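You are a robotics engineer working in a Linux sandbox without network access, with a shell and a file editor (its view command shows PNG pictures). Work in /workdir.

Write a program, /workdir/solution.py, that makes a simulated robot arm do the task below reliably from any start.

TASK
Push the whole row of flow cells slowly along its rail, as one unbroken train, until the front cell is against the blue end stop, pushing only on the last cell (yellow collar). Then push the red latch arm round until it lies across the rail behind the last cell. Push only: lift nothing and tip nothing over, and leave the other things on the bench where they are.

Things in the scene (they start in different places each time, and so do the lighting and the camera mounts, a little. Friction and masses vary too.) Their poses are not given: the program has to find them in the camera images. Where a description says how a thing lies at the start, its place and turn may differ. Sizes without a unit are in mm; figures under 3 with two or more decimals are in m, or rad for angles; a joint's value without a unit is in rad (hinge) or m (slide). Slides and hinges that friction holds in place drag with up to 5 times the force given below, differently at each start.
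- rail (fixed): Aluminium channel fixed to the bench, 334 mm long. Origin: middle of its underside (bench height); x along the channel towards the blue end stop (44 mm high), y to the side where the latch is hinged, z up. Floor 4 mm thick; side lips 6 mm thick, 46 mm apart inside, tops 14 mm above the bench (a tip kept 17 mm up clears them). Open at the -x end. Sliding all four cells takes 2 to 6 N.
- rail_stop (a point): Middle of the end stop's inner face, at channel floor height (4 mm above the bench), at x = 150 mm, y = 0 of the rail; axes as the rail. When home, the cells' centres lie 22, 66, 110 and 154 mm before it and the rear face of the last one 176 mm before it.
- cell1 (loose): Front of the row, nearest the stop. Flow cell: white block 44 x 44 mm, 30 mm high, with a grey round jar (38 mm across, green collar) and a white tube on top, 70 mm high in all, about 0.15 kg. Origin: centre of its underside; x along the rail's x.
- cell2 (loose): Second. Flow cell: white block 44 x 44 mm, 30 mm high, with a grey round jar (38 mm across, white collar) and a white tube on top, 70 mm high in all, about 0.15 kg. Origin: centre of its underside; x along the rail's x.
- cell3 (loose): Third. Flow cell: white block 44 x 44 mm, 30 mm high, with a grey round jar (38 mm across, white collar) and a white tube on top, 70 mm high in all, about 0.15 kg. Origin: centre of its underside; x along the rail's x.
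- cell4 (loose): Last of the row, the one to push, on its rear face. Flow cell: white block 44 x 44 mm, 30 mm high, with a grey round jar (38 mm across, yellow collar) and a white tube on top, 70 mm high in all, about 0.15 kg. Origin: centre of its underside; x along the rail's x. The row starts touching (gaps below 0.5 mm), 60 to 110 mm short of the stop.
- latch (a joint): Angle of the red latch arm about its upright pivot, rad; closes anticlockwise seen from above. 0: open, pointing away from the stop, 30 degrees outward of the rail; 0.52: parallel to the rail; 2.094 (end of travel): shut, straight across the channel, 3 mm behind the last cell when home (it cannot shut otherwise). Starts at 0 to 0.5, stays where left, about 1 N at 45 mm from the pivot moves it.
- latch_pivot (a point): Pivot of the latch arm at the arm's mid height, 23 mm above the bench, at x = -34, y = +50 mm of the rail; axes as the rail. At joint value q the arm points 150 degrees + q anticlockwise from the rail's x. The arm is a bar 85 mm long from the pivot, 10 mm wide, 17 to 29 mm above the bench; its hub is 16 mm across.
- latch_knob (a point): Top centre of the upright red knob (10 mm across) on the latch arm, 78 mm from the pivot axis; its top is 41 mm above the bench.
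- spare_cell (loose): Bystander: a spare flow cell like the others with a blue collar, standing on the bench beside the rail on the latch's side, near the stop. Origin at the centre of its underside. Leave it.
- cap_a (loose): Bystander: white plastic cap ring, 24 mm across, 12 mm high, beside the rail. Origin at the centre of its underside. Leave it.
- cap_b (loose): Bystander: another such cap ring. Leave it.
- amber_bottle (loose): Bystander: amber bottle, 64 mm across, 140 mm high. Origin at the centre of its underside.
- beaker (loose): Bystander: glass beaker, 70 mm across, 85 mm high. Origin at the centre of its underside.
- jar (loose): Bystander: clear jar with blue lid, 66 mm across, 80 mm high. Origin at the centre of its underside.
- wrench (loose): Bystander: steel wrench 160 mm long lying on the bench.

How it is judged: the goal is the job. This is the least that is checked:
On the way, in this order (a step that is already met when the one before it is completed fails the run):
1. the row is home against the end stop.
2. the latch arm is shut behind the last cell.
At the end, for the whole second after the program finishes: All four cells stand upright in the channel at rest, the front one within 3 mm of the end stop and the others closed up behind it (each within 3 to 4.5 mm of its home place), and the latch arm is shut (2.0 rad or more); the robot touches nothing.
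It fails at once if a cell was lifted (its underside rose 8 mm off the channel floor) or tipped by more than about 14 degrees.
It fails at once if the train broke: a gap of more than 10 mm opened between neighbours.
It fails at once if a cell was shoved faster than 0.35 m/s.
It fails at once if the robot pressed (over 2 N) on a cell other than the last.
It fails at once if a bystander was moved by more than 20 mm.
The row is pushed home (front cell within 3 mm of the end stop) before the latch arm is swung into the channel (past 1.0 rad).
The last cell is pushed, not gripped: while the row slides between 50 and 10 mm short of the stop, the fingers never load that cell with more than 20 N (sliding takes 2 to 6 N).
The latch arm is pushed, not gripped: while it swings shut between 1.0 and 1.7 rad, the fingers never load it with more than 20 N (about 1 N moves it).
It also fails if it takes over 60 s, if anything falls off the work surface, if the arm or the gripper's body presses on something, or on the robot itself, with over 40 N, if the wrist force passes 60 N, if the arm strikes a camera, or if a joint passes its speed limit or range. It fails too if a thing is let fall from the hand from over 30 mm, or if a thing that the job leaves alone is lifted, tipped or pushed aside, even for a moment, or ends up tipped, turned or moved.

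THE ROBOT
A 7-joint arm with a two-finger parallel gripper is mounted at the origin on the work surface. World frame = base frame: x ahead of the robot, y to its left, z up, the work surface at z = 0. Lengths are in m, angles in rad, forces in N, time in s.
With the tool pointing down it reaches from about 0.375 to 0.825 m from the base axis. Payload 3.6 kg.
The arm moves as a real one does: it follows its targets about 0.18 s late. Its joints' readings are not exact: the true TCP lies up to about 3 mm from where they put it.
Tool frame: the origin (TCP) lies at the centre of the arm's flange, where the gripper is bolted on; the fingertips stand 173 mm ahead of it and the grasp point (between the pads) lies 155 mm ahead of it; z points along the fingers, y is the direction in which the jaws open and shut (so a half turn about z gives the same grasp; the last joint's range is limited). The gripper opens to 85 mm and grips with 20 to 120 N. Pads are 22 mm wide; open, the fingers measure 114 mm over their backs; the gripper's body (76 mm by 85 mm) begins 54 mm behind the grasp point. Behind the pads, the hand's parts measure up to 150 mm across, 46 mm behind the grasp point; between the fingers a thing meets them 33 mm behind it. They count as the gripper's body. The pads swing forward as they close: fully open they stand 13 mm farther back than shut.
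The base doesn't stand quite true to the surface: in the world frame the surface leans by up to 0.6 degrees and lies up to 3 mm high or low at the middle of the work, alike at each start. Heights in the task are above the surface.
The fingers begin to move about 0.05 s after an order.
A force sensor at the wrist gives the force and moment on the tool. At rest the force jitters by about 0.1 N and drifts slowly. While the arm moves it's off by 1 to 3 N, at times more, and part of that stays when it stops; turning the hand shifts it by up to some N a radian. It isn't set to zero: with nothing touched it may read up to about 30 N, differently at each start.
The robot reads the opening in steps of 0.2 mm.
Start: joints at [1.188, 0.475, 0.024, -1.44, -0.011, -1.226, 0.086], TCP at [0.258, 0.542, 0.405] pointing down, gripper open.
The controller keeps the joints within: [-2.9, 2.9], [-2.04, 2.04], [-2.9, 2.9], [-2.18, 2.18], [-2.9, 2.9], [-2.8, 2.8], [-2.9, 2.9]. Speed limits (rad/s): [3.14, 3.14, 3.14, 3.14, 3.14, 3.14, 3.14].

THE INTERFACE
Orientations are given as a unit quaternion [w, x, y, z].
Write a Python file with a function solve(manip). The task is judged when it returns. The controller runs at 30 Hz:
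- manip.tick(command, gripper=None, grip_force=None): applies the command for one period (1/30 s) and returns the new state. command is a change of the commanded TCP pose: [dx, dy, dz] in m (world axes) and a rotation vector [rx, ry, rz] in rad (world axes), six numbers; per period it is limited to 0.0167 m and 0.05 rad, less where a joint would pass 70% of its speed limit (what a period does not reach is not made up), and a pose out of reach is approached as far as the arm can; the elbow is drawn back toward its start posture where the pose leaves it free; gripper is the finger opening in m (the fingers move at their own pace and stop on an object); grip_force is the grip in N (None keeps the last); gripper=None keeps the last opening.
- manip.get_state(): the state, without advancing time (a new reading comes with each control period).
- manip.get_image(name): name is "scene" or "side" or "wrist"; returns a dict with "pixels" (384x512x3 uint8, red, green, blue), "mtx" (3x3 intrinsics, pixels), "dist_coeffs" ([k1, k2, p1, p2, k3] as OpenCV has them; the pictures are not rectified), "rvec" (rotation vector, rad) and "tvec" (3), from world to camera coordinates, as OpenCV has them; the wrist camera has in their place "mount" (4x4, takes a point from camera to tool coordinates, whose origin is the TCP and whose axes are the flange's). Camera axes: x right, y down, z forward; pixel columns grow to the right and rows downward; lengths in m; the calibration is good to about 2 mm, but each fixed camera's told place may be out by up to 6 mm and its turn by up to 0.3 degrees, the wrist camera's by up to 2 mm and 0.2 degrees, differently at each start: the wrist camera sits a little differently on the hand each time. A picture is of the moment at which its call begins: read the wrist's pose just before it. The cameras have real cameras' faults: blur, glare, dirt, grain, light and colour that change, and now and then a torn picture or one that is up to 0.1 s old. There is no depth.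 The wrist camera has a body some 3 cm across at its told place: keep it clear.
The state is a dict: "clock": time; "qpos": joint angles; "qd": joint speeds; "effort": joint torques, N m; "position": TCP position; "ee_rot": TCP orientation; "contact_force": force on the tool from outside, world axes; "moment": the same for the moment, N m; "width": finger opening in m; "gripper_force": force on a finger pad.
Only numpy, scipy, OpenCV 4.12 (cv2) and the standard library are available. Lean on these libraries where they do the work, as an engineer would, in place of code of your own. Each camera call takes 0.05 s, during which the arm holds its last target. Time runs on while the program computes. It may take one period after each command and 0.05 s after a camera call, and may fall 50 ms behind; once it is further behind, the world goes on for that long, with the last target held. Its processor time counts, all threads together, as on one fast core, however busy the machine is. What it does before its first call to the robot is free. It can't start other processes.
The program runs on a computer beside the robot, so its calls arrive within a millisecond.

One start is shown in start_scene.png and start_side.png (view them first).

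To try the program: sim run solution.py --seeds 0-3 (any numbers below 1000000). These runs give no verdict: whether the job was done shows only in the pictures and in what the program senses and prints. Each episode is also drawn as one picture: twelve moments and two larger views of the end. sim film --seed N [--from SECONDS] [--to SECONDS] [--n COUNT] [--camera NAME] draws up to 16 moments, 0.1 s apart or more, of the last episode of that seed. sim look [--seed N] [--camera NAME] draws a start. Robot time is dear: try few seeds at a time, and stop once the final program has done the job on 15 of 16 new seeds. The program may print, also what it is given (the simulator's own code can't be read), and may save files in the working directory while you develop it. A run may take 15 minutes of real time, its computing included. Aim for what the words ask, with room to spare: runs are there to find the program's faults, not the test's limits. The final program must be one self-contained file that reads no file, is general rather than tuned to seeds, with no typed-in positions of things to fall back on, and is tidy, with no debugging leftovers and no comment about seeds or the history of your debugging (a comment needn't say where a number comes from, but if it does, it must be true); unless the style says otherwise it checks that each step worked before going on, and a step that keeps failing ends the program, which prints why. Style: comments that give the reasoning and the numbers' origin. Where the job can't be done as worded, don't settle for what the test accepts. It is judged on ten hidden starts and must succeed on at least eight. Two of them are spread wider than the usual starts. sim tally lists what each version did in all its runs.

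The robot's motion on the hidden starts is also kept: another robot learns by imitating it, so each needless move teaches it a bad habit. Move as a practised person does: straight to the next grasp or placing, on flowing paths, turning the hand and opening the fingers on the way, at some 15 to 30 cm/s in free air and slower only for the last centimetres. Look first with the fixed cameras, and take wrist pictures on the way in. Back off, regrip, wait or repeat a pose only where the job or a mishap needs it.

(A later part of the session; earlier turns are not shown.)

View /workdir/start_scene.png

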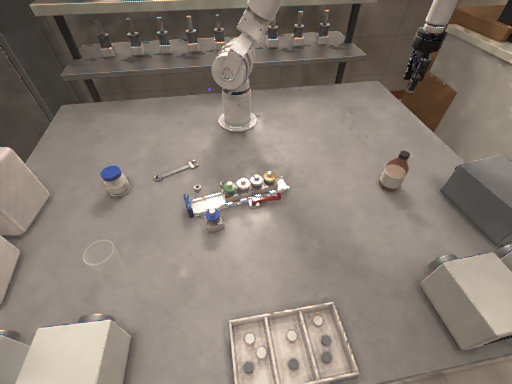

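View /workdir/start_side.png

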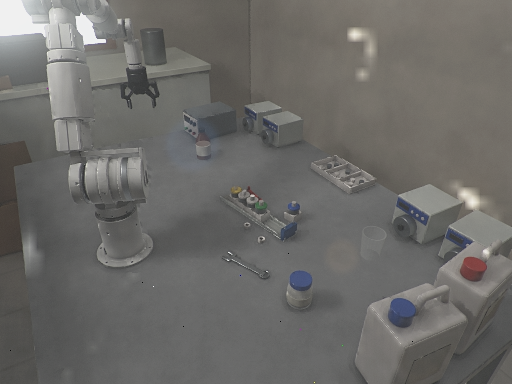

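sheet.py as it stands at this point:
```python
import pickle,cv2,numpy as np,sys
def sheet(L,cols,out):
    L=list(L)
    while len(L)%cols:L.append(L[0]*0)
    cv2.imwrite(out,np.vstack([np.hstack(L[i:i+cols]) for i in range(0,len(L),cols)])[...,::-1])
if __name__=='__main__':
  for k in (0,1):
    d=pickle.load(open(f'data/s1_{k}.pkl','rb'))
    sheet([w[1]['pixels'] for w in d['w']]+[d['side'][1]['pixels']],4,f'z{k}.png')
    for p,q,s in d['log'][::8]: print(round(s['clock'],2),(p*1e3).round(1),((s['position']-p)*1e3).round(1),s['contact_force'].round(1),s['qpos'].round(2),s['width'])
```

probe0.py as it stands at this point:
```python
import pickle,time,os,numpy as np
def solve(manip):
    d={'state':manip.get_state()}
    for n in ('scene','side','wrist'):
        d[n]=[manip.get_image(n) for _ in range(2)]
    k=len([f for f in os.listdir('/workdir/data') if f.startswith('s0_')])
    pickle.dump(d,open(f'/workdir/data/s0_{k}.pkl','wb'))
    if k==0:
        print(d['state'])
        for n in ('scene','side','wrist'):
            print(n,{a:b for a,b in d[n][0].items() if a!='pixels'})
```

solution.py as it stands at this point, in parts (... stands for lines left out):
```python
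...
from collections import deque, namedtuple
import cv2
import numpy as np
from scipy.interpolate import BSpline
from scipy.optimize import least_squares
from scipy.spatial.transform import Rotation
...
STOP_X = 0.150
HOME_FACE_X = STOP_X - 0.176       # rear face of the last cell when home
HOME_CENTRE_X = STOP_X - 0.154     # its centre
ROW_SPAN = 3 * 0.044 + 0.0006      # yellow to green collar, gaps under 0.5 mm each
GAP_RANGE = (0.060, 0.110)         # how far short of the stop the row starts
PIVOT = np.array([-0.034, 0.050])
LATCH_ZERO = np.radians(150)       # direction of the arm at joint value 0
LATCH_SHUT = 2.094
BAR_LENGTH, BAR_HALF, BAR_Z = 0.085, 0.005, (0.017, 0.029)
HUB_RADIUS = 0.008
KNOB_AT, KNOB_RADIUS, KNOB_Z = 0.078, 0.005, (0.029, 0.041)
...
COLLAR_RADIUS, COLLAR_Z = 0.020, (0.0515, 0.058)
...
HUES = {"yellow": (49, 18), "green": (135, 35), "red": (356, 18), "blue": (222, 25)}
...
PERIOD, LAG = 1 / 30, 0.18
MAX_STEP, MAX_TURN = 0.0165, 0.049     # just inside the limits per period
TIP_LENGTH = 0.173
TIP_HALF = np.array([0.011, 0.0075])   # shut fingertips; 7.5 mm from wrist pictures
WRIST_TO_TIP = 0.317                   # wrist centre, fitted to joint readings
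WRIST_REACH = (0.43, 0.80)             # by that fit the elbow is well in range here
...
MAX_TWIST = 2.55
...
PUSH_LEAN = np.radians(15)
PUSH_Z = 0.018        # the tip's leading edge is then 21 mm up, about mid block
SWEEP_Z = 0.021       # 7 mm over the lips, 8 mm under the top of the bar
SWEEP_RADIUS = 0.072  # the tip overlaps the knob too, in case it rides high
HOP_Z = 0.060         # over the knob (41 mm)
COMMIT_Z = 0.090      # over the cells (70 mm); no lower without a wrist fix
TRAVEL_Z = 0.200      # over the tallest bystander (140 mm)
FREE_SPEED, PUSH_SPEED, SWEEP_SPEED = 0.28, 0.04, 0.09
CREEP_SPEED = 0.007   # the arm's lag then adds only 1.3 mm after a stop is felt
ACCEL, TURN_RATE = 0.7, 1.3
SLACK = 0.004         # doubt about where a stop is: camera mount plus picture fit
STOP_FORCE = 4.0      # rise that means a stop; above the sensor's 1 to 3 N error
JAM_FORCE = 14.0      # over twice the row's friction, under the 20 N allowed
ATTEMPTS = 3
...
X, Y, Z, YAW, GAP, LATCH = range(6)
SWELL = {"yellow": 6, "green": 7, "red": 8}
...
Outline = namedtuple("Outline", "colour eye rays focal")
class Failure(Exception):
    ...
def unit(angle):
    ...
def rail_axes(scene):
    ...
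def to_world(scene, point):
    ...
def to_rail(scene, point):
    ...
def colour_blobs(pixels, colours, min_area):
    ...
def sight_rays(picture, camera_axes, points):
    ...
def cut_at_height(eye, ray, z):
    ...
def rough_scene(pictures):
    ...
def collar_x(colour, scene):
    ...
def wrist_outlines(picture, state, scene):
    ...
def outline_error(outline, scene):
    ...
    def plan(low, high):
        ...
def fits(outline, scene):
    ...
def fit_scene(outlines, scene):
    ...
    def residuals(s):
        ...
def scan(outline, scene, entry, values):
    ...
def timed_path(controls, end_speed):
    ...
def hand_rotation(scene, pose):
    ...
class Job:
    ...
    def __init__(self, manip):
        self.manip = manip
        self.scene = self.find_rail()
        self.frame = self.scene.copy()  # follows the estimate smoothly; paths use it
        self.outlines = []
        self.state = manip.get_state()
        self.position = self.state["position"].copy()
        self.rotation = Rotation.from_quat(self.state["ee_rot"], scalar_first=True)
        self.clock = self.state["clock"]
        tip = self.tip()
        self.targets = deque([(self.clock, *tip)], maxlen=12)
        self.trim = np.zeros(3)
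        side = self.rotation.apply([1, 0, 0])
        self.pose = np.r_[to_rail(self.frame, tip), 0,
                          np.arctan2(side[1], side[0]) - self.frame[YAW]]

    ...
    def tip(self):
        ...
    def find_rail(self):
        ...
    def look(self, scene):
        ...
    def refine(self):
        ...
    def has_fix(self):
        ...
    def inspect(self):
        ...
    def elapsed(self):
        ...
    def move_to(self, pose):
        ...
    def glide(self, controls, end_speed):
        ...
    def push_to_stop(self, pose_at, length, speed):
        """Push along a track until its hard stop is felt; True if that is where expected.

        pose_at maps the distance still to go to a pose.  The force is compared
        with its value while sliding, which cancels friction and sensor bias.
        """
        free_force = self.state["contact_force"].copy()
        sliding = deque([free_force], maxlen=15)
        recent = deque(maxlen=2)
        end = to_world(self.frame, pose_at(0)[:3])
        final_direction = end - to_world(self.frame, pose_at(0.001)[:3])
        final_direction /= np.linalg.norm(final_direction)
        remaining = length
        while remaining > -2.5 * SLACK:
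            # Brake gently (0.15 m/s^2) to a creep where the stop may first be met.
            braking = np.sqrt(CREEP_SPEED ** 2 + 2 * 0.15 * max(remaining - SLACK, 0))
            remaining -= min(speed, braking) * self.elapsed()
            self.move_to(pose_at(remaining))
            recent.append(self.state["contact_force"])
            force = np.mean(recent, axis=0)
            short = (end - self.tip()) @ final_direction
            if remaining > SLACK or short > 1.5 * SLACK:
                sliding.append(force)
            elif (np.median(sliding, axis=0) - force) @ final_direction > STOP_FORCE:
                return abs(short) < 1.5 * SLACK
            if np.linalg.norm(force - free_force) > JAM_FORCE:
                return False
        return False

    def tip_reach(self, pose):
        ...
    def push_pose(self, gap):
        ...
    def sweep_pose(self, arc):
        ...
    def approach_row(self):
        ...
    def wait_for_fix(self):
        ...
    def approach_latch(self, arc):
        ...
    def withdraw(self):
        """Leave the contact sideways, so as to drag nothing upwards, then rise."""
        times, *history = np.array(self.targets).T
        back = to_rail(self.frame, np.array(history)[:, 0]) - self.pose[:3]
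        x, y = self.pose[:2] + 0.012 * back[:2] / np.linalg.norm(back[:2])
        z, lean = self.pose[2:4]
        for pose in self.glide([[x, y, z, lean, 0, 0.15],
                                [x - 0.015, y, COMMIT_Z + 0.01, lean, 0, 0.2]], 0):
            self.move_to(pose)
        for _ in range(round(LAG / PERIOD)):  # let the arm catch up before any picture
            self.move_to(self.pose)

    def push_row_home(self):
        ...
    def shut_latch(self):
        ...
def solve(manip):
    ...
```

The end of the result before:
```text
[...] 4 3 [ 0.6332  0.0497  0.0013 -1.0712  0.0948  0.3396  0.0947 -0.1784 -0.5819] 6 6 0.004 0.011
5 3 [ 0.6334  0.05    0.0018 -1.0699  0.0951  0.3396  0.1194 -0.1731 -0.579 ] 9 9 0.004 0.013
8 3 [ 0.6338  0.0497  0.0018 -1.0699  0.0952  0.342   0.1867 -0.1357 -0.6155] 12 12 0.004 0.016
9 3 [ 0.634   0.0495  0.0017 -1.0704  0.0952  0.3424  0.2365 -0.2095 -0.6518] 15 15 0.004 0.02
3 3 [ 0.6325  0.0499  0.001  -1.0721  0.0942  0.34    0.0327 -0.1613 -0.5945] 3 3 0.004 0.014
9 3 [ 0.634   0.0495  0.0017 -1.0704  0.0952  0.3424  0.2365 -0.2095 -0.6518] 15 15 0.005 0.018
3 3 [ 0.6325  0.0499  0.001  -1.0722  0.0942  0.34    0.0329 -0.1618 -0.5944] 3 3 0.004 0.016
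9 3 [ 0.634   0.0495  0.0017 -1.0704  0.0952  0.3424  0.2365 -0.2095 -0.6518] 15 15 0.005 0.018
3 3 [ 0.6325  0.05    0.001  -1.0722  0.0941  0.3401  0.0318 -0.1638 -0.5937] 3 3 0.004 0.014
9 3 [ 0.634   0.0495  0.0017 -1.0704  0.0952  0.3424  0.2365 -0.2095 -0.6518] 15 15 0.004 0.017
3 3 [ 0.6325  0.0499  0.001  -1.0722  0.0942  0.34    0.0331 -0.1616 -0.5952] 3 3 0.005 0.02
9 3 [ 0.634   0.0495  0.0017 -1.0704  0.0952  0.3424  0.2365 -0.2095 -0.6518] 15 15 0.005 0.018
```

```bash
cd /workdir; python3 - <<'E'
s=open('solution.py').read()
s=s.replace('''        """Leave the contact sideways, so as to drag nothing upwards, then rise."""
        times, *history = np.array(self.targets).T
        back = to_rail(self.frame, np.array(history)[:, 0]) - self.pose[:3]
        x, y = self.pose[:2] + 0.012 * back[:2] / np.linalg.norm(back[:2])
        z, lean = self.pose[2:4]
        for pose in self.glide([[x, y, z, lean, 0, 0.15],
                                [x - 0.015, y, COMMIT_Z + 0.01, lean, 0, 0.2]], 0):
''','''        """Leave the contact backwards, so as to drag nothing upwards, then rise."""
        x, y, _, lean, _ = self.backed_off
        for pose in self.glide([[*self.backed_off, 0.15],
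                                [x - 0.015, y, COMMIT_Z + 0.01, lean, 0, 0.2]], 0):
''')
s=s.replace('''            self.move_to(pose_at(remaining))
''','''            self.move_to(pose_at(remaining))
            self.backed_off = pose_at(remaining + 0.012)
''')
s=s.replace('''        self.trim = np.zeros(3)
''','''        self.trim = np.zeros(3)
        self.backed_off = None  # a pose just clear of the latest push
''')
open('solution.py','w').write(s)
E
cat > mkdev.sh <<'E'
cat solution.py > dev.py
cat >> dev.py <<'F'

_solve=solve
_init=Job.__init__
_J=[]
def _i(self,m):
    _J.append(self);_init(self,m)
Job.__init__=_i
class _W:
    def __init__(s,m):s.m=m;s.log=[];s.im=[]
    def get_state(s):return s.m.get_state()
    def get_image(s,n):
        st=s.m.get_state();i=s.m.get_image(n);s.im.append((n,st,i,getattr(_J[0],'scene',np.zeros(9)).copy()));return i
    def tick(s,c,**k):
        st=s.m.tick(c,**k);j=_J[0];s.log.append((st,j.pose.copy(),j.frame.copy(),j.trim.copy(),np.array(c)));return st
def solve(m):
    import pickle,os
    w=_W(m)
    try:_solve(w)
    finally:
        k=len([f for f in os.listdir('/workdir/data') if f.startswith('r_')])
        print('log',k);pickle.dump((w.log,w.im),open(f'/workdir/data/r_{k}.pkl','wb'))
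F
E
cat > ana.py <<'E'
import pickle,sys,numpy as np,cv2,solution as S
from scipy.spatial.transform import Rotation as R
from sheet import sheet
np.set_printoptions(precision=1,suppress=True,linewidth=170)
log,im=pickle.load(open(f'data/r_{sys.argv[1]}.pkl','rb'));step=int(sys.argv[2])
f0=log[0][0]['contact_force'];pt=None;pp=None
for i,(st,pose,fr,trim,c) in enumerate(log):
    tip=st['position']+R.from_quat(st['ee_rot'],scalar_first=True).apply([0,0,.173])
    F=(st['contact_force']-f0)@S.rail_axes(fr)
    v=0 if pt is None else np.linalg.norm(tip-pp)/(st['clock']-pt);pt,pp=st['clock'],tip
    if step and(i%step==0 or np.linalg.norm(F)>8):print(f"{st['clock']:.2f}",pose[:3]*1e3,np.degrees(pose[3:]),S.to_rail(fr,tip)*1e3,'F',F,'trim',trim*1e3,f"v {v*1e3:.0f} q4 {st['qpos'][3]:.2f} q7 {st['qpos'][6]:.2f}")
for n,st,i,sc in im:print(n,round(st['clock'],2),np.array2string(sc*[1e3,1e3,1e3,57.3,1e3,57.3,1,1,1]))
L=[]
for n,st,i,sc in im:
    p=i['pixels'].copy()
    if n=='wrist':
        if st['clock']>6:sc=sc.copy();sc[4]=0
        Rt=R.from_quat(st['ee_rot'],scalar_first=True).as_matrix()@i['mount'][:3,:3]
        for o in S.wrist_outlines(i,st,sc):
            u=(o.rays@Rt)@i['mtx'].T;u=(u[:,:2]/u[:,2:]).round().astype(int);p[u[:,1],u[:,0]]=(0,255,255)
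    L.append(p)
sheet(L,4,'z.png')
E
sh mkdev.sh; sim run dev.py --seeds 0; python3 ana.py 0 4
```

```text
seed 0: ran (13.48 s)
  peaks (forces smoothed over 0.04 s; joint_speed as a share of its limit): {'wrist_N': 10.13, 'joint_speed': 0.34}
  printed:
    seen: row 2.0 mm from home, latch at 2.06 rad
    done: the row is home and the latch is shut
    log 0
seed 0 drawn, picture: /workdir/pics/film_4_0.png
1 run
0.13 [-440.  -557.2  229.9] [  0.1 183.5] [-441.2 -559.3  230. ] F [0. 0. 0.] trim [0. 0. 0.] v 0 q4 -1.44 q7 0.08
0.27 [-435.5 -548.8  229.5] [  0.3 180.7] [-441.9 -558.   231.1] F [-0.2  0.  -0.2] trim [-0.1 -0.  -0.1] v 25 q4 -1.45 q7 0.09
0.40 [-426.3 -531.4  228.6] [  0.8 175. ] [-438.4 -553.1  231.1] F [-0.5 -1.7  0.3] trim [-0.3 -0.1 -0.3] v 62 q4 -1.46 q7 0.12
0.53 [-411.1 -502.9  227.1] [  1.5 165.6] [-430.2 -537.1  230.1] F [-1.1 -1.1 -1.2] trim [-0.3 -0.1 -0.3] v 166 q4 -1.47 q7 0.18
0.67 [-395.1 -472.8  225.4] [  2.3 155.7] [-417.3 -512.   228.8] F [-0.6 -0.6 -0. ] trim [-0.3 -0.1 -0.3] v 232 q4 -1.50 q7 0.26
0.80 [-379.1 -442.7  223.7] [  3.1 145.8] [-402.5 -482.8  227.3] F [-0.3 -0.5 -0.6] trim [-0.3 -0.1 -0.3] v 251 q4 -1.52 q7 0.36
0.93 [-363.1 -412.7  221.9] [  3.9 135.9] [-387.2 -452.7  225.6] F [ 0.1  0.1 -1.4] trim [-0.3 -0.1 -0.3] v 256 q4 -1.54 q7 0.47
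1.07 [-347.1 -382.6  220. ] [  4.7 126. ] [-371.2 -422.4  223.8] F [-1.  -0.3 -0.2] trim [-0.3 -0.1 -0.3] v 256 q4 -1.55 q7 0.57
1.20 [-331.1 -352.5  218. ] [  5.5 116.1] [-355.2 -392.3  222.7] F [-1.3  0.7 -0.9] trim [-0.3 -0.1 -0.3] v 257 q4 -1.57 q7 0.67
1.33 [-315.1 -322.4  216. ] [  6.4 106.2] [-339.3 -362.   222.8] F [ 0.1 -0.4 -0.4] trim [-0.3 -0.1 -0.3] v 257 q4 -1.57 q7 0.77
1.47 [-299.1 -292.3  213.8] [ 7.2 96.3] [-323.3 -331.9  221. ] F [-0.1  0.5 -0.4] trim [-0.3 -0.1 -0.3] v 256 q4 -1.57 q7 0.87
1.60 [-283.1 -262.2  211.5] [ 8.  86.3] [-306.2 -302.1  218.1] F [-0.9  0.3 -0.3] trim [-0.3 -0.1 -0.3] v 261 q4 -1.57 q7 0.98
1.73 [-267.1 -232.2  208.9] [ 8.8 76.4] [-288.7 -272.6  214.7] F [-0.7  1.  -0.4] trim [-0.3 -0.1 -0.3] v 256 q4 -1.57 q7 1.08
1.87 [-251.1 -202.1  206.2] [ 9.6 66.5] [-272.8 -242.7  212.3] F [ 0.   0.9 -0.4] trim [-0.3 -0.1 -0.3] v 254 q4 -1.56 q7 1.18
2.00 [-235.1 -172.   203.1] [10.4 56.6] [-256.9 -212.8  209.6] F [ 0.5  0.6 -0.1] trim [-0.3 -0.1 -0.3] v 255 q4 -1.54 q7 1.28
2.18 [-213.1 -130.6  198.1] [11.5 43. ] [-235.  -172.9  205.9] F [ 0.7 -0.2 -0.1] trim [-0.3 -0.1 -0.3] v 249 q4 -1.52 q7 1.41
2.37 [-191.3  -89.6  191.3] [12.6 29.5] [-198.8 -141.   200.4] F [ 0.5  0.5 -0.8] trim [-0.3 -0.1 -0.3] v 257 q4 -1.48 q7 1.54
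2.50 [-163.1  -61.5  183.4] [13.4 20.2] [-160.4 -126.1  197.2] F [ 2.1 -0.1 -0. ] trim [-0.3 -0.1 -0.3] v 263 q4 -1.42 q7 1.63
2.68 [-143.3  -27.8  165.6] [14.3  9.2] [-163.7  -59.4  187.3] F [ 1.5  3.9 -0.9] trim [-0.3 -0.1 -0.3] v 332 q4 -1.31 q7 1.77
2.82 [-140.5   -9.9  146.1] [14.7  3.3] [-157.7  -27.4  175.1] F [ 1.3  0.9 -0.2] trim [-0.3 -0.1 -0.3] v 235 q4 -1.30 q7 1.88
3.00 [-135.3   -0.1  112.8] [15.  0.] [-144.2   -6.6  149.5] F [2.1 1.  1.2] trim [-0.3 -0.1 -0.3] v 169 q4 -1.31 q7 2.04
3.13 [-133.9    0.    88.9] [15.  0.] [-137.3    0.5  125. ] F [ 1.6  0.6 -0.3] trim [-0.3 -0.1 -0.3] v 190 q4 -1.34 q7 2.10
3.32 [-131.     0.    59.7] [15.  0.] [-133.2    2.2   94.3] F [1.4 1.  0.2] trim [-0.3 -0.1 -0.3] v 170 q4 -1.38 q7 2.12
3.50 [-128.1    0.    35.7] [15.  0.] [-130.     1.8   64.5] F [ 0.5  0.3 -1.1] trim [-0.3 -0.1 -0.3] v 150 q4 -1.41 q7 2.13
3.63 [-124.6    0.    24. ] [15.  0.] [-128.3    1.3   46.3] F [ 1.3 -0.  -1.2] trim [-0.3 -0.1 -0.3] v 144 q4 -1.43 q7 2.13
3.77 [-118.4    0.    18.8] [15.  0.] [-125.1    0.3   31. ] F [ 1.1  0.5 -0.1] trim [-0.4  0.2 -1.6] v 100 q4 -1.45 q7 2.14
3.90 [-113.3    0.    18. ] [15.  0.] [-119.9   -0.2   22.3] F [ 1.   0.6 -0.4] trim [-0.3  0.4 -2.4] v 67 q4 -1.47 q7 2.15
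4.03 [-108.    0.   18.] [15.  0.] [-114.1   -1.    16.2] F [ 0.8 -0.3 -0.4] trim [-0.1  0.5 -2.7] v 57 q4 -1.48 q7 2.15
4.17 [-102.7    0.    18. ] [15.  0.] [-109.3   -0.9   15.4] F [ 1.1  0.1 -0.3] trim [ 0.2  0.5 -2. ] v 36 q4 -1.49 q7 2.16
4.30 [-97.3   0.   18. ] [15.  0.] [-104.6   -0.4   16.7] F [ 0.8  0.5 -0.3] trim [ 0.4  0.5 -1.4] v 38 q4 -1.51 q7 2.16
4.43 [-92.   0.  18.] [15.  0.] [-100.5   -0.4   17.7] F [-0.5 -0.  -1. ] trim [ 0.4  0.3 -1.2] v 33 q4 -1.52 q7 2.16
4.57 [-86.6   0.   18. ] [15.  0.] [-96.5  -1.   18.3] F [-0.3  0.5 -1.1] trim [ 0.3 -0.2 -1.2] v 29 q4 -1.53 q7 2.16
4.70 [-81.3   0.   18. ] [15.  0.] [-92.4  -1.4  18.5] F [-1.3 -0.1 -0.9] trim [ 0.2 -1.1 -1.3] v 43 q4 -1.54 q7 2.16
4.83 [-76.   0.  18.] [15.  0.] [-83.9  -0.2  18.6] F [-0.1  0.3 -1.1] trim [ 0.  -1.8 -1.4] v 59 q4 -1.56 q7 2.16
4.97 [-70.6   0.   18. ] [15.  0.] [-77.    0.6  18.5] F [-0.1  0.2 -0.8] trim [-0.  -1.8 -1.6] v 50 q4 -1.57 q7 2.17
5.10 [-65.3   0.   18. ] [15.  0.] [-71.1   0.7  18.3] F [-0.1 -0.6 -1.2] trim [ 0.  -1.4 -1.7] v 41 q4 -1.58 q7 2.17
5.23 [-60.   0.  18.] [15.  0.] [-65.8   0.7  18.2] F [-0.2  0.3 -0.7] trim [ 0.  -1.  -1.8] v 38 q4 -1.59 q7 2.17
5.37 [-54.6   0.   18. ] [15.  0.] [-60.8   0.7  18.2] F [-0.4  0.3 -0.6] trim [ 0.  -0.6 -1.8] v 38 q4 -1.60 q7 2.17
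5.50 [-49.3   0.   18. ] [15.  0.] [-55.8   0.4  18.1] F [ 0.   0.1 -1.3] trim [ 0.  -0.4 -1.8] v 38 q4 -1.61 q7 2.17
5.63 [-44.   0.  18.] [15.  0.] [-50.8   0.3  18.1] F [-0.3 -0.2 -0.9] trim [ 0.  -0.2 -1.9] v 38 q4 -1.62 q7 2.17
5.77 [-40.8   0.   18. ] [15.  0.] [-45.7   0.1  18. ] F [-0.2  0.3 -1. ] trim [ 0.  -0.1 -1.9] v 36 q4 -1.63 q7 2.17
5.90 [-39.7   0.   18. ] [15.  0.] [-42.2   0.1  18. ] F [ 0.2  0.5 -0.7] trim [-0.  -0.1 -1.9] v 20 q4 -1.64 q7 2.17
6.03 [-38.8   0.   18. ] [15.  0.] [-40.5  -0.   18. ] F [-0.5  0.3 -1. ] trim [-0.1 -0.2 -1.9] v 10 q4 -1.65 q7 2.17
6.17 [-37.9   0.   18. ] [15.  0.] [-39.3  -0.1  18. ] F [-0.4 -0.  -0.9] trim [-0.1 -0.3 -1.9] v 9 q4 -1.65 q7 2.18
6.30 [-36.9   0.   18. ] [15.  0.] [-38.2  -0.1  18. ] F [-0.3  0.2 -1.1] trim [-0.1 -0.3 -1.9] v 8 q4 -1.65 q7 2.18
6.43 [-36.   0.  18.] [15.  0.] [-37.2  -0.   18. ] F [-0.3  0.2 -0.9] trim [-0.1 -0.3 -1.9] v 8 q4 -1.66 q7 2.19
6.57 [-35.1   0.   18. ] [15.  0.] [-36.2  -0.   18. ] F [ 0.   0.2 -1.1] trim [-0.1 -0.3 -1.9] v 7 q4 -1.66 q7 2.19
6.70 [-34.1   0.   18. ] [15.  0.] [-35.3  -0.   18. ] F [-0.7  0.2 -0.9] trim [-0.1 -0.3 -1.9] v 7 q4 -1.66 q7 2.19
6.83 [-33.2   0.   18. ] [15.  0.] [-34.4   0.   18. ] F [-0.3 -0.3 -1. ] trim [-0.1 -0.3 -1.9] v 7 q4 -1.67 q7 2.20
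6.97 [-32.3   0.   18. ] [15.  0.] [-33.8   0.   17.9] F [-1.2 -0.2 -1.2] trim [-0.1 -0.3 -1.9] v 1 q4 -1.67 q7 2.20
7.10 [-31.3   0.   18. ] [15.  0.] [-33.6  -0.   17.9] F [-3.5 -0.1 -1.8] trim [-0.1 -0.4 -1.8] v 2 q4 -1.67 q7 2.20
7.23 [-32.4   0.   18.1] [15.  0.] [-33.4  -0.   17.8] F [-5.9  0.3 -2.3] trim [-0.3 -0.7 -1.8] v 1 q4 -1.67 q7 2.20
7.37 [-41.7   0.   24.3] [15.  0.] [-33.7   0.   18. ] F [-2.9  0.8 -2. ] trim [-0.6 -1.2 -1.7] v 6 q4 -1.67 q7 2.21
7.50 [-47.4   0.1  41.3] [15.  0.] [-35.4  -1.4  23.1] F [ 0.9  0.  -0.3] trim [-0.7 -1.4 -1.8] v 77 q4 -1.67 q7 2.22
7.63 [-53.7   7.8  53.9] [13.7  0. ] [-40.3   1.   36.7] F [ 1.2 -0.2 -0.2] trim [-0.7 -1.4 -1.8] v 118 q4 -1.65 q7 2.22
7.77 [-65.7  28.   62.4] [10.2  0. ] [-51.5   6.7  49.8] F [ 0.6 -1.   0.3] trim [-0.7 -1.4 -1.8] v 159 q4 -1.62 q7 2.21
7.90 [-78.3  51.2  65.7] [6.2 0. ] [-62.9  22.7  59. ] F [ 0.3 -0.4  0.6] trim [-0.7 -1.4 -1.8] v 173 q4 -1.58 q7 2.18
8.03 [-90.2  73.5  63.7] [2.4 0. ] [-74.9  44.3  65.5] F [ 1.3  0.3 -0.3] trim [-0.7 -1.4 -1.8] v 207 q4 -1.53 q7 2.14
8.17 [-96.5  85.3  54.7] [0.4 0. ] [-85.1  66.6  67.3] F [ 0.9 -0.1  0.5] trim [-0.7 -1.4 -1.8] v 158 q4 -1.48 q7 2.10
8.30 [-97.7  87.2  39. ] [0. 0.] [-86.7  83.   60.5] F [2.4 1.5 0.5] trim [-0.7 -1.4 -1.8] v 116 q4 -1.45 q7 2.07
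8.43 [-99.3  83.9  24.6] [0. 0.] [-93.5  86.6  45.3] F [ 1.8  0.1 -0.4] trim [-0.7 -1.4 -1.8] v 125 q4 -1.45 q7 2.06
8.57 [-102.1   78.2   21. ] [0. 0.] [-97.1  86.3  31.5] F [ 1.   1.  -0.9] trim [-0.7 -1.2 -2. ] v 104 q4 -1.45 q7 2.06
8.70 [-105.9   66.5   21. ] [0. 0.] [-99.7  80.   23.5] F [1.4 0.7 0.5] trim [-0.6 -0.8 -2.8] v 74 q4 -1.47 q7 2.07
8.83 [-107.6   54.3   21. ] [0. 0.] [-102.4   70.3   18.4] F [3.4 3.1 1.3] trim [-0.3 -0.4 -2.8] v 95 q4 -1.50 q7 2.08
8.97 [-107.3   42.1   21. ] [0. 0.] [-105.4   58.    17.9] F [ 4.2  4.1 -0.5] trim [ 0.1  0.1 -2. ] v 94 q4 -1.53 q7 2.09
9.10 [-105.   30.   21.] [0. 0.] [-107.4   45.7   19.3] F [ 2.3  3.8 -1.5] trim [ 0.4  0.2 -1.3] v 93 q4 -1.56 q7 2.10
9.23 [-100.7   18.5   21. ] [0. 0.] [-106.7   33.8   20.8] F [ 1.4  3.6 -0.6] trim [ 0.5  0.1 -1. ] v 89 q4 -1.59 q7 2.10
9.37 [-94.5   7.9  21. ] [0. 0.] [-101.8   22.9   21.4] F [ 3.7  6.  -2.5] trim [ 0.5  0.  -1.1] v 90 q4 -1.63 q7 2.10
9.50 [-86.7  -1.6  21. ] [0. 0.] [-96.8  12.1  21.8] F [1.1 4.1 0.1] trim [ 0.5  0.3 -1.2] v 92 q4 -1.67 q7 2.10
9.63 [-77.4  -9.6  21. ] [0. 0.] [-91.8   0.9  21.6] F [-0.1  4.1  0.3] trim [ 0.4 -0.  -1.4] v 90 q4 -1.70 q7 2.10
9.77 [-68.1 -15.4  21. ] [0. 0.] [-82.3  -7.1  21.5] F [-0.1  3.4  0.5] trim [ 0.2 -0.5 -1.5] v 94 q4 -1.74 q7 2.09
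9.90 [-60.7 -18.7  21. ] [0. 0.] [-72.6 -13.3  21.3] F [-0.7  3.4  0.3] trim [-0.  -0.9 -1.7] v 83 q4 -1.76 q7 2.08
10.03 [-55.8 -20.5  21. ] [0. 0.] [-63.8 -17.3  21.1] F [-1.7  2.7 -0.3] trim [-0.3 -1.1 -1.7] v 65 q4 -1.79 q7 2.07
10.17 [-53.7 -21.1  21. ] [0. 0.] [-57.6 -19.8  20.9] F [-1.5  2.2  0.1] trim [-0.4 -1.2 -1.7] v 41 q4 -1.80 q7 2.06
10.30 [-52.8 -21.3  21. ] [0. 0.] [-54.1 -20.8  20.8] F [-1.1  2.9  0.3] trim [-0.5 -1.2 -1.7] v 19 q4 -1.81 q7 2.05
10.43 [-51.9 -21.6  21. ] [0. 0.] [-52.6 -21.3  20.8] F [-1.3  2.7 -0.4] trim [-0.5 -1.1 -1.6] v 8 q4 -1.81 q7 2.05
10.57 [-50.9 -21.8  21. ] [0. 0.] [-52.4 -22.1  20.9] F [-0.9  2.4 -0.4] trim [-0.4 -1.1 -1.6] v 7 q4 -1.81 q7 2.05
10.70 [-50. -22.  21.] [0. 0.] [-52.5 -23.2  20.8] F [-0.4  1.7  0. ] trim [-0.2 -1.3 -1.6] v 7 q4 -1.81 q7 2.05
10.83 [-49.1 -22.2  21. ] [0. 0.] [-51.2 -23.4  20.8] F [-1.7 -1.3  0.4] trim [-0.1 -1.9 -1.5] v 18 q4 -1.81 q7 2.05
10.97 [-48.1 -22.4  21. ] [0. 0.] [-48.5 -23.6  20.9] F [-2.  -1.3 -0.9] trim [ 0.2 -2.1 -1.5] v 20 q4 -1.82 q7 2.05
11.10 [-47.2 -22.6  21. ] [0. 0.] [-47.4 -23.3  20.9] F [-5.2 -4.7 -0.4] trim [ 0.7 -2.  -1.4] v 1 q4 -1.82 q7 2.04
11.17 [-46.7 -22.7  21. ] [0. 0.] [-47.3 -23.3  20.9] F [-6.4 -5.4 -0.6] trim [ 0.8 -2.  -1.4] v 1 q4 -1.82 q7 2.04
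11.20 [-46.5 -22.7  21. ] [0. 0.] [-47.3 -23.3  20.9] F [-6.8 -5.2 -0.7] trim [ 0.9 -2.  -1.4] v 0 q4 -1.82 q7 2.04
11.23 [-46.2 -22.7  21. ] [0. 0.] [-47.3 -23.3  20.9] F [-7.2 -5.3 -0.8] trim [ 1.  -2.  -1.4] v 1 q4 -1.82 q7 2.04
11.27 [-46.6 -22.6  21. ] [0. 0.] [-47.3 -23.3  20.9] F [-7.3 -5.4 -0.8] trim [ 1.  -2.  -1.4] v 0 q4 -1.82 q7 2.04
11.30 [-47.7 -22.4  21.3] [0. 0.] [-47.3 -23.3  20.9] F [-7.5 -5.4 -0.8] trim [ 1.  -2.  -1.4] v 1 q4 -1.82 q7 2.04
11.33 [-49.3 -22.   22.3] [0. 0.] [-47.3 -23.3  20.9] F [-7.3 -5.6 -1. ] trim [ 1.1 -2.  -1.4] v 0 q4 -1.82 q7 2.04
11.37 [-51.2 -21.6  24.2] [0. 0.] [-47.3 -23.3  20.9] F [-6.8 -5.5 -0.8] trim [ 1.1 -2.1 -1.4] v 0 q4 -1.82 q7 2.04
11.40 [-53.1 -21.3  27.2] [0. 0.] [-47.3 -23.3  20.9] F [-6.6 -5.4 -0.6] trim [ 1.1 -2.2 -1.4] v 0 q4 -1.82 q7 2.04
11.43 [-55.1 -21.   31. ] [0. 0.] [-47.3 -23.3  21. ] F [-6.8 -3.8 -2.8] trim [ 1.1 -2.2 -1.3] v 3 q4 -1.82 q7 2.04
11.50 [-59.  -20.4  41.1] [0. 0.] [-47.6 -22.5  22.8] F [ 0.4 -0.3 -2.6] trim [ 1.1 -2.3 -1.4] v 47 q4 -1.81 q7 2.05
11.63 [-65.8 -19.9  65.2] [0. 0.] [-49.3 -17.7  37. ] F [3.1 1.1 0.3] trim [ 1.1 -2.3 -1.4] v 145 q4 -1.79 q7 2.06
11.77 [-70.7 -19.7  87.6] [0. 0.] [-57.3 -16.4  58.2] F [ 1.2  0.3 -0.5] trim [ 1.1 -2.3 -1.4] v 178 q4 -1.77 q7 2.07
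11.90 [-72.8 -19.7  98.3] [0. 0.] [-63.4 -16.   79.8] F [ 0.8  1.  -0. ] trim [ 1.1 -2.3 -1.4] v 153 q4 -1.75 q7 2.08
12.03 [-73.1 -19.7 100. ] [0. 0.] [-67.3 -16.4  93.6] F [ 1.2  0.5 -0.2] trim [ 1.1 -0.5 -0.9] v 80 q4 -1.73 q7 2.09
scene 0.0 [0. 0. 0. 0. 0. 0. 0. 0. 0.]
side 0.05 [0. 0. 0. 0. 0. 0. 0. 0. 0.]
wrist 2.0 [ 524.9 -118.7    0.  -119.5   70.    14.3    0.     0.     0. ]
wrist 2.28 [ 524.9 -118.7    0.  -119.5   70.    14.3    0.     0.     0. ]
wrist 2.57 [ 525.6  -82.4    0.5 -137.8   47.8   37.4    0.2   -0.    -2.7]
wrist 2.85 [ 528.  -113.7   -3.  -119.7   70.2   23.9    0.2    0.    -0.1]
wrist 3.13 [ 527.4 -110.9    0.1 -120.6   69.9   24.6   -0.2   -0.3   -0.3]
wrist 3.42 [ 528.  -110.3    0.8 -120.5   69.6   24.8   -0.5   -0.3   -0.3]
wrist 12.13 [ 528.1 -110.3    1.  -120.6   69.7   24.8   -0.5   -0.3   -0.4]
```

View /workdir/z.png

View /workdir/pics/film_4_0.png

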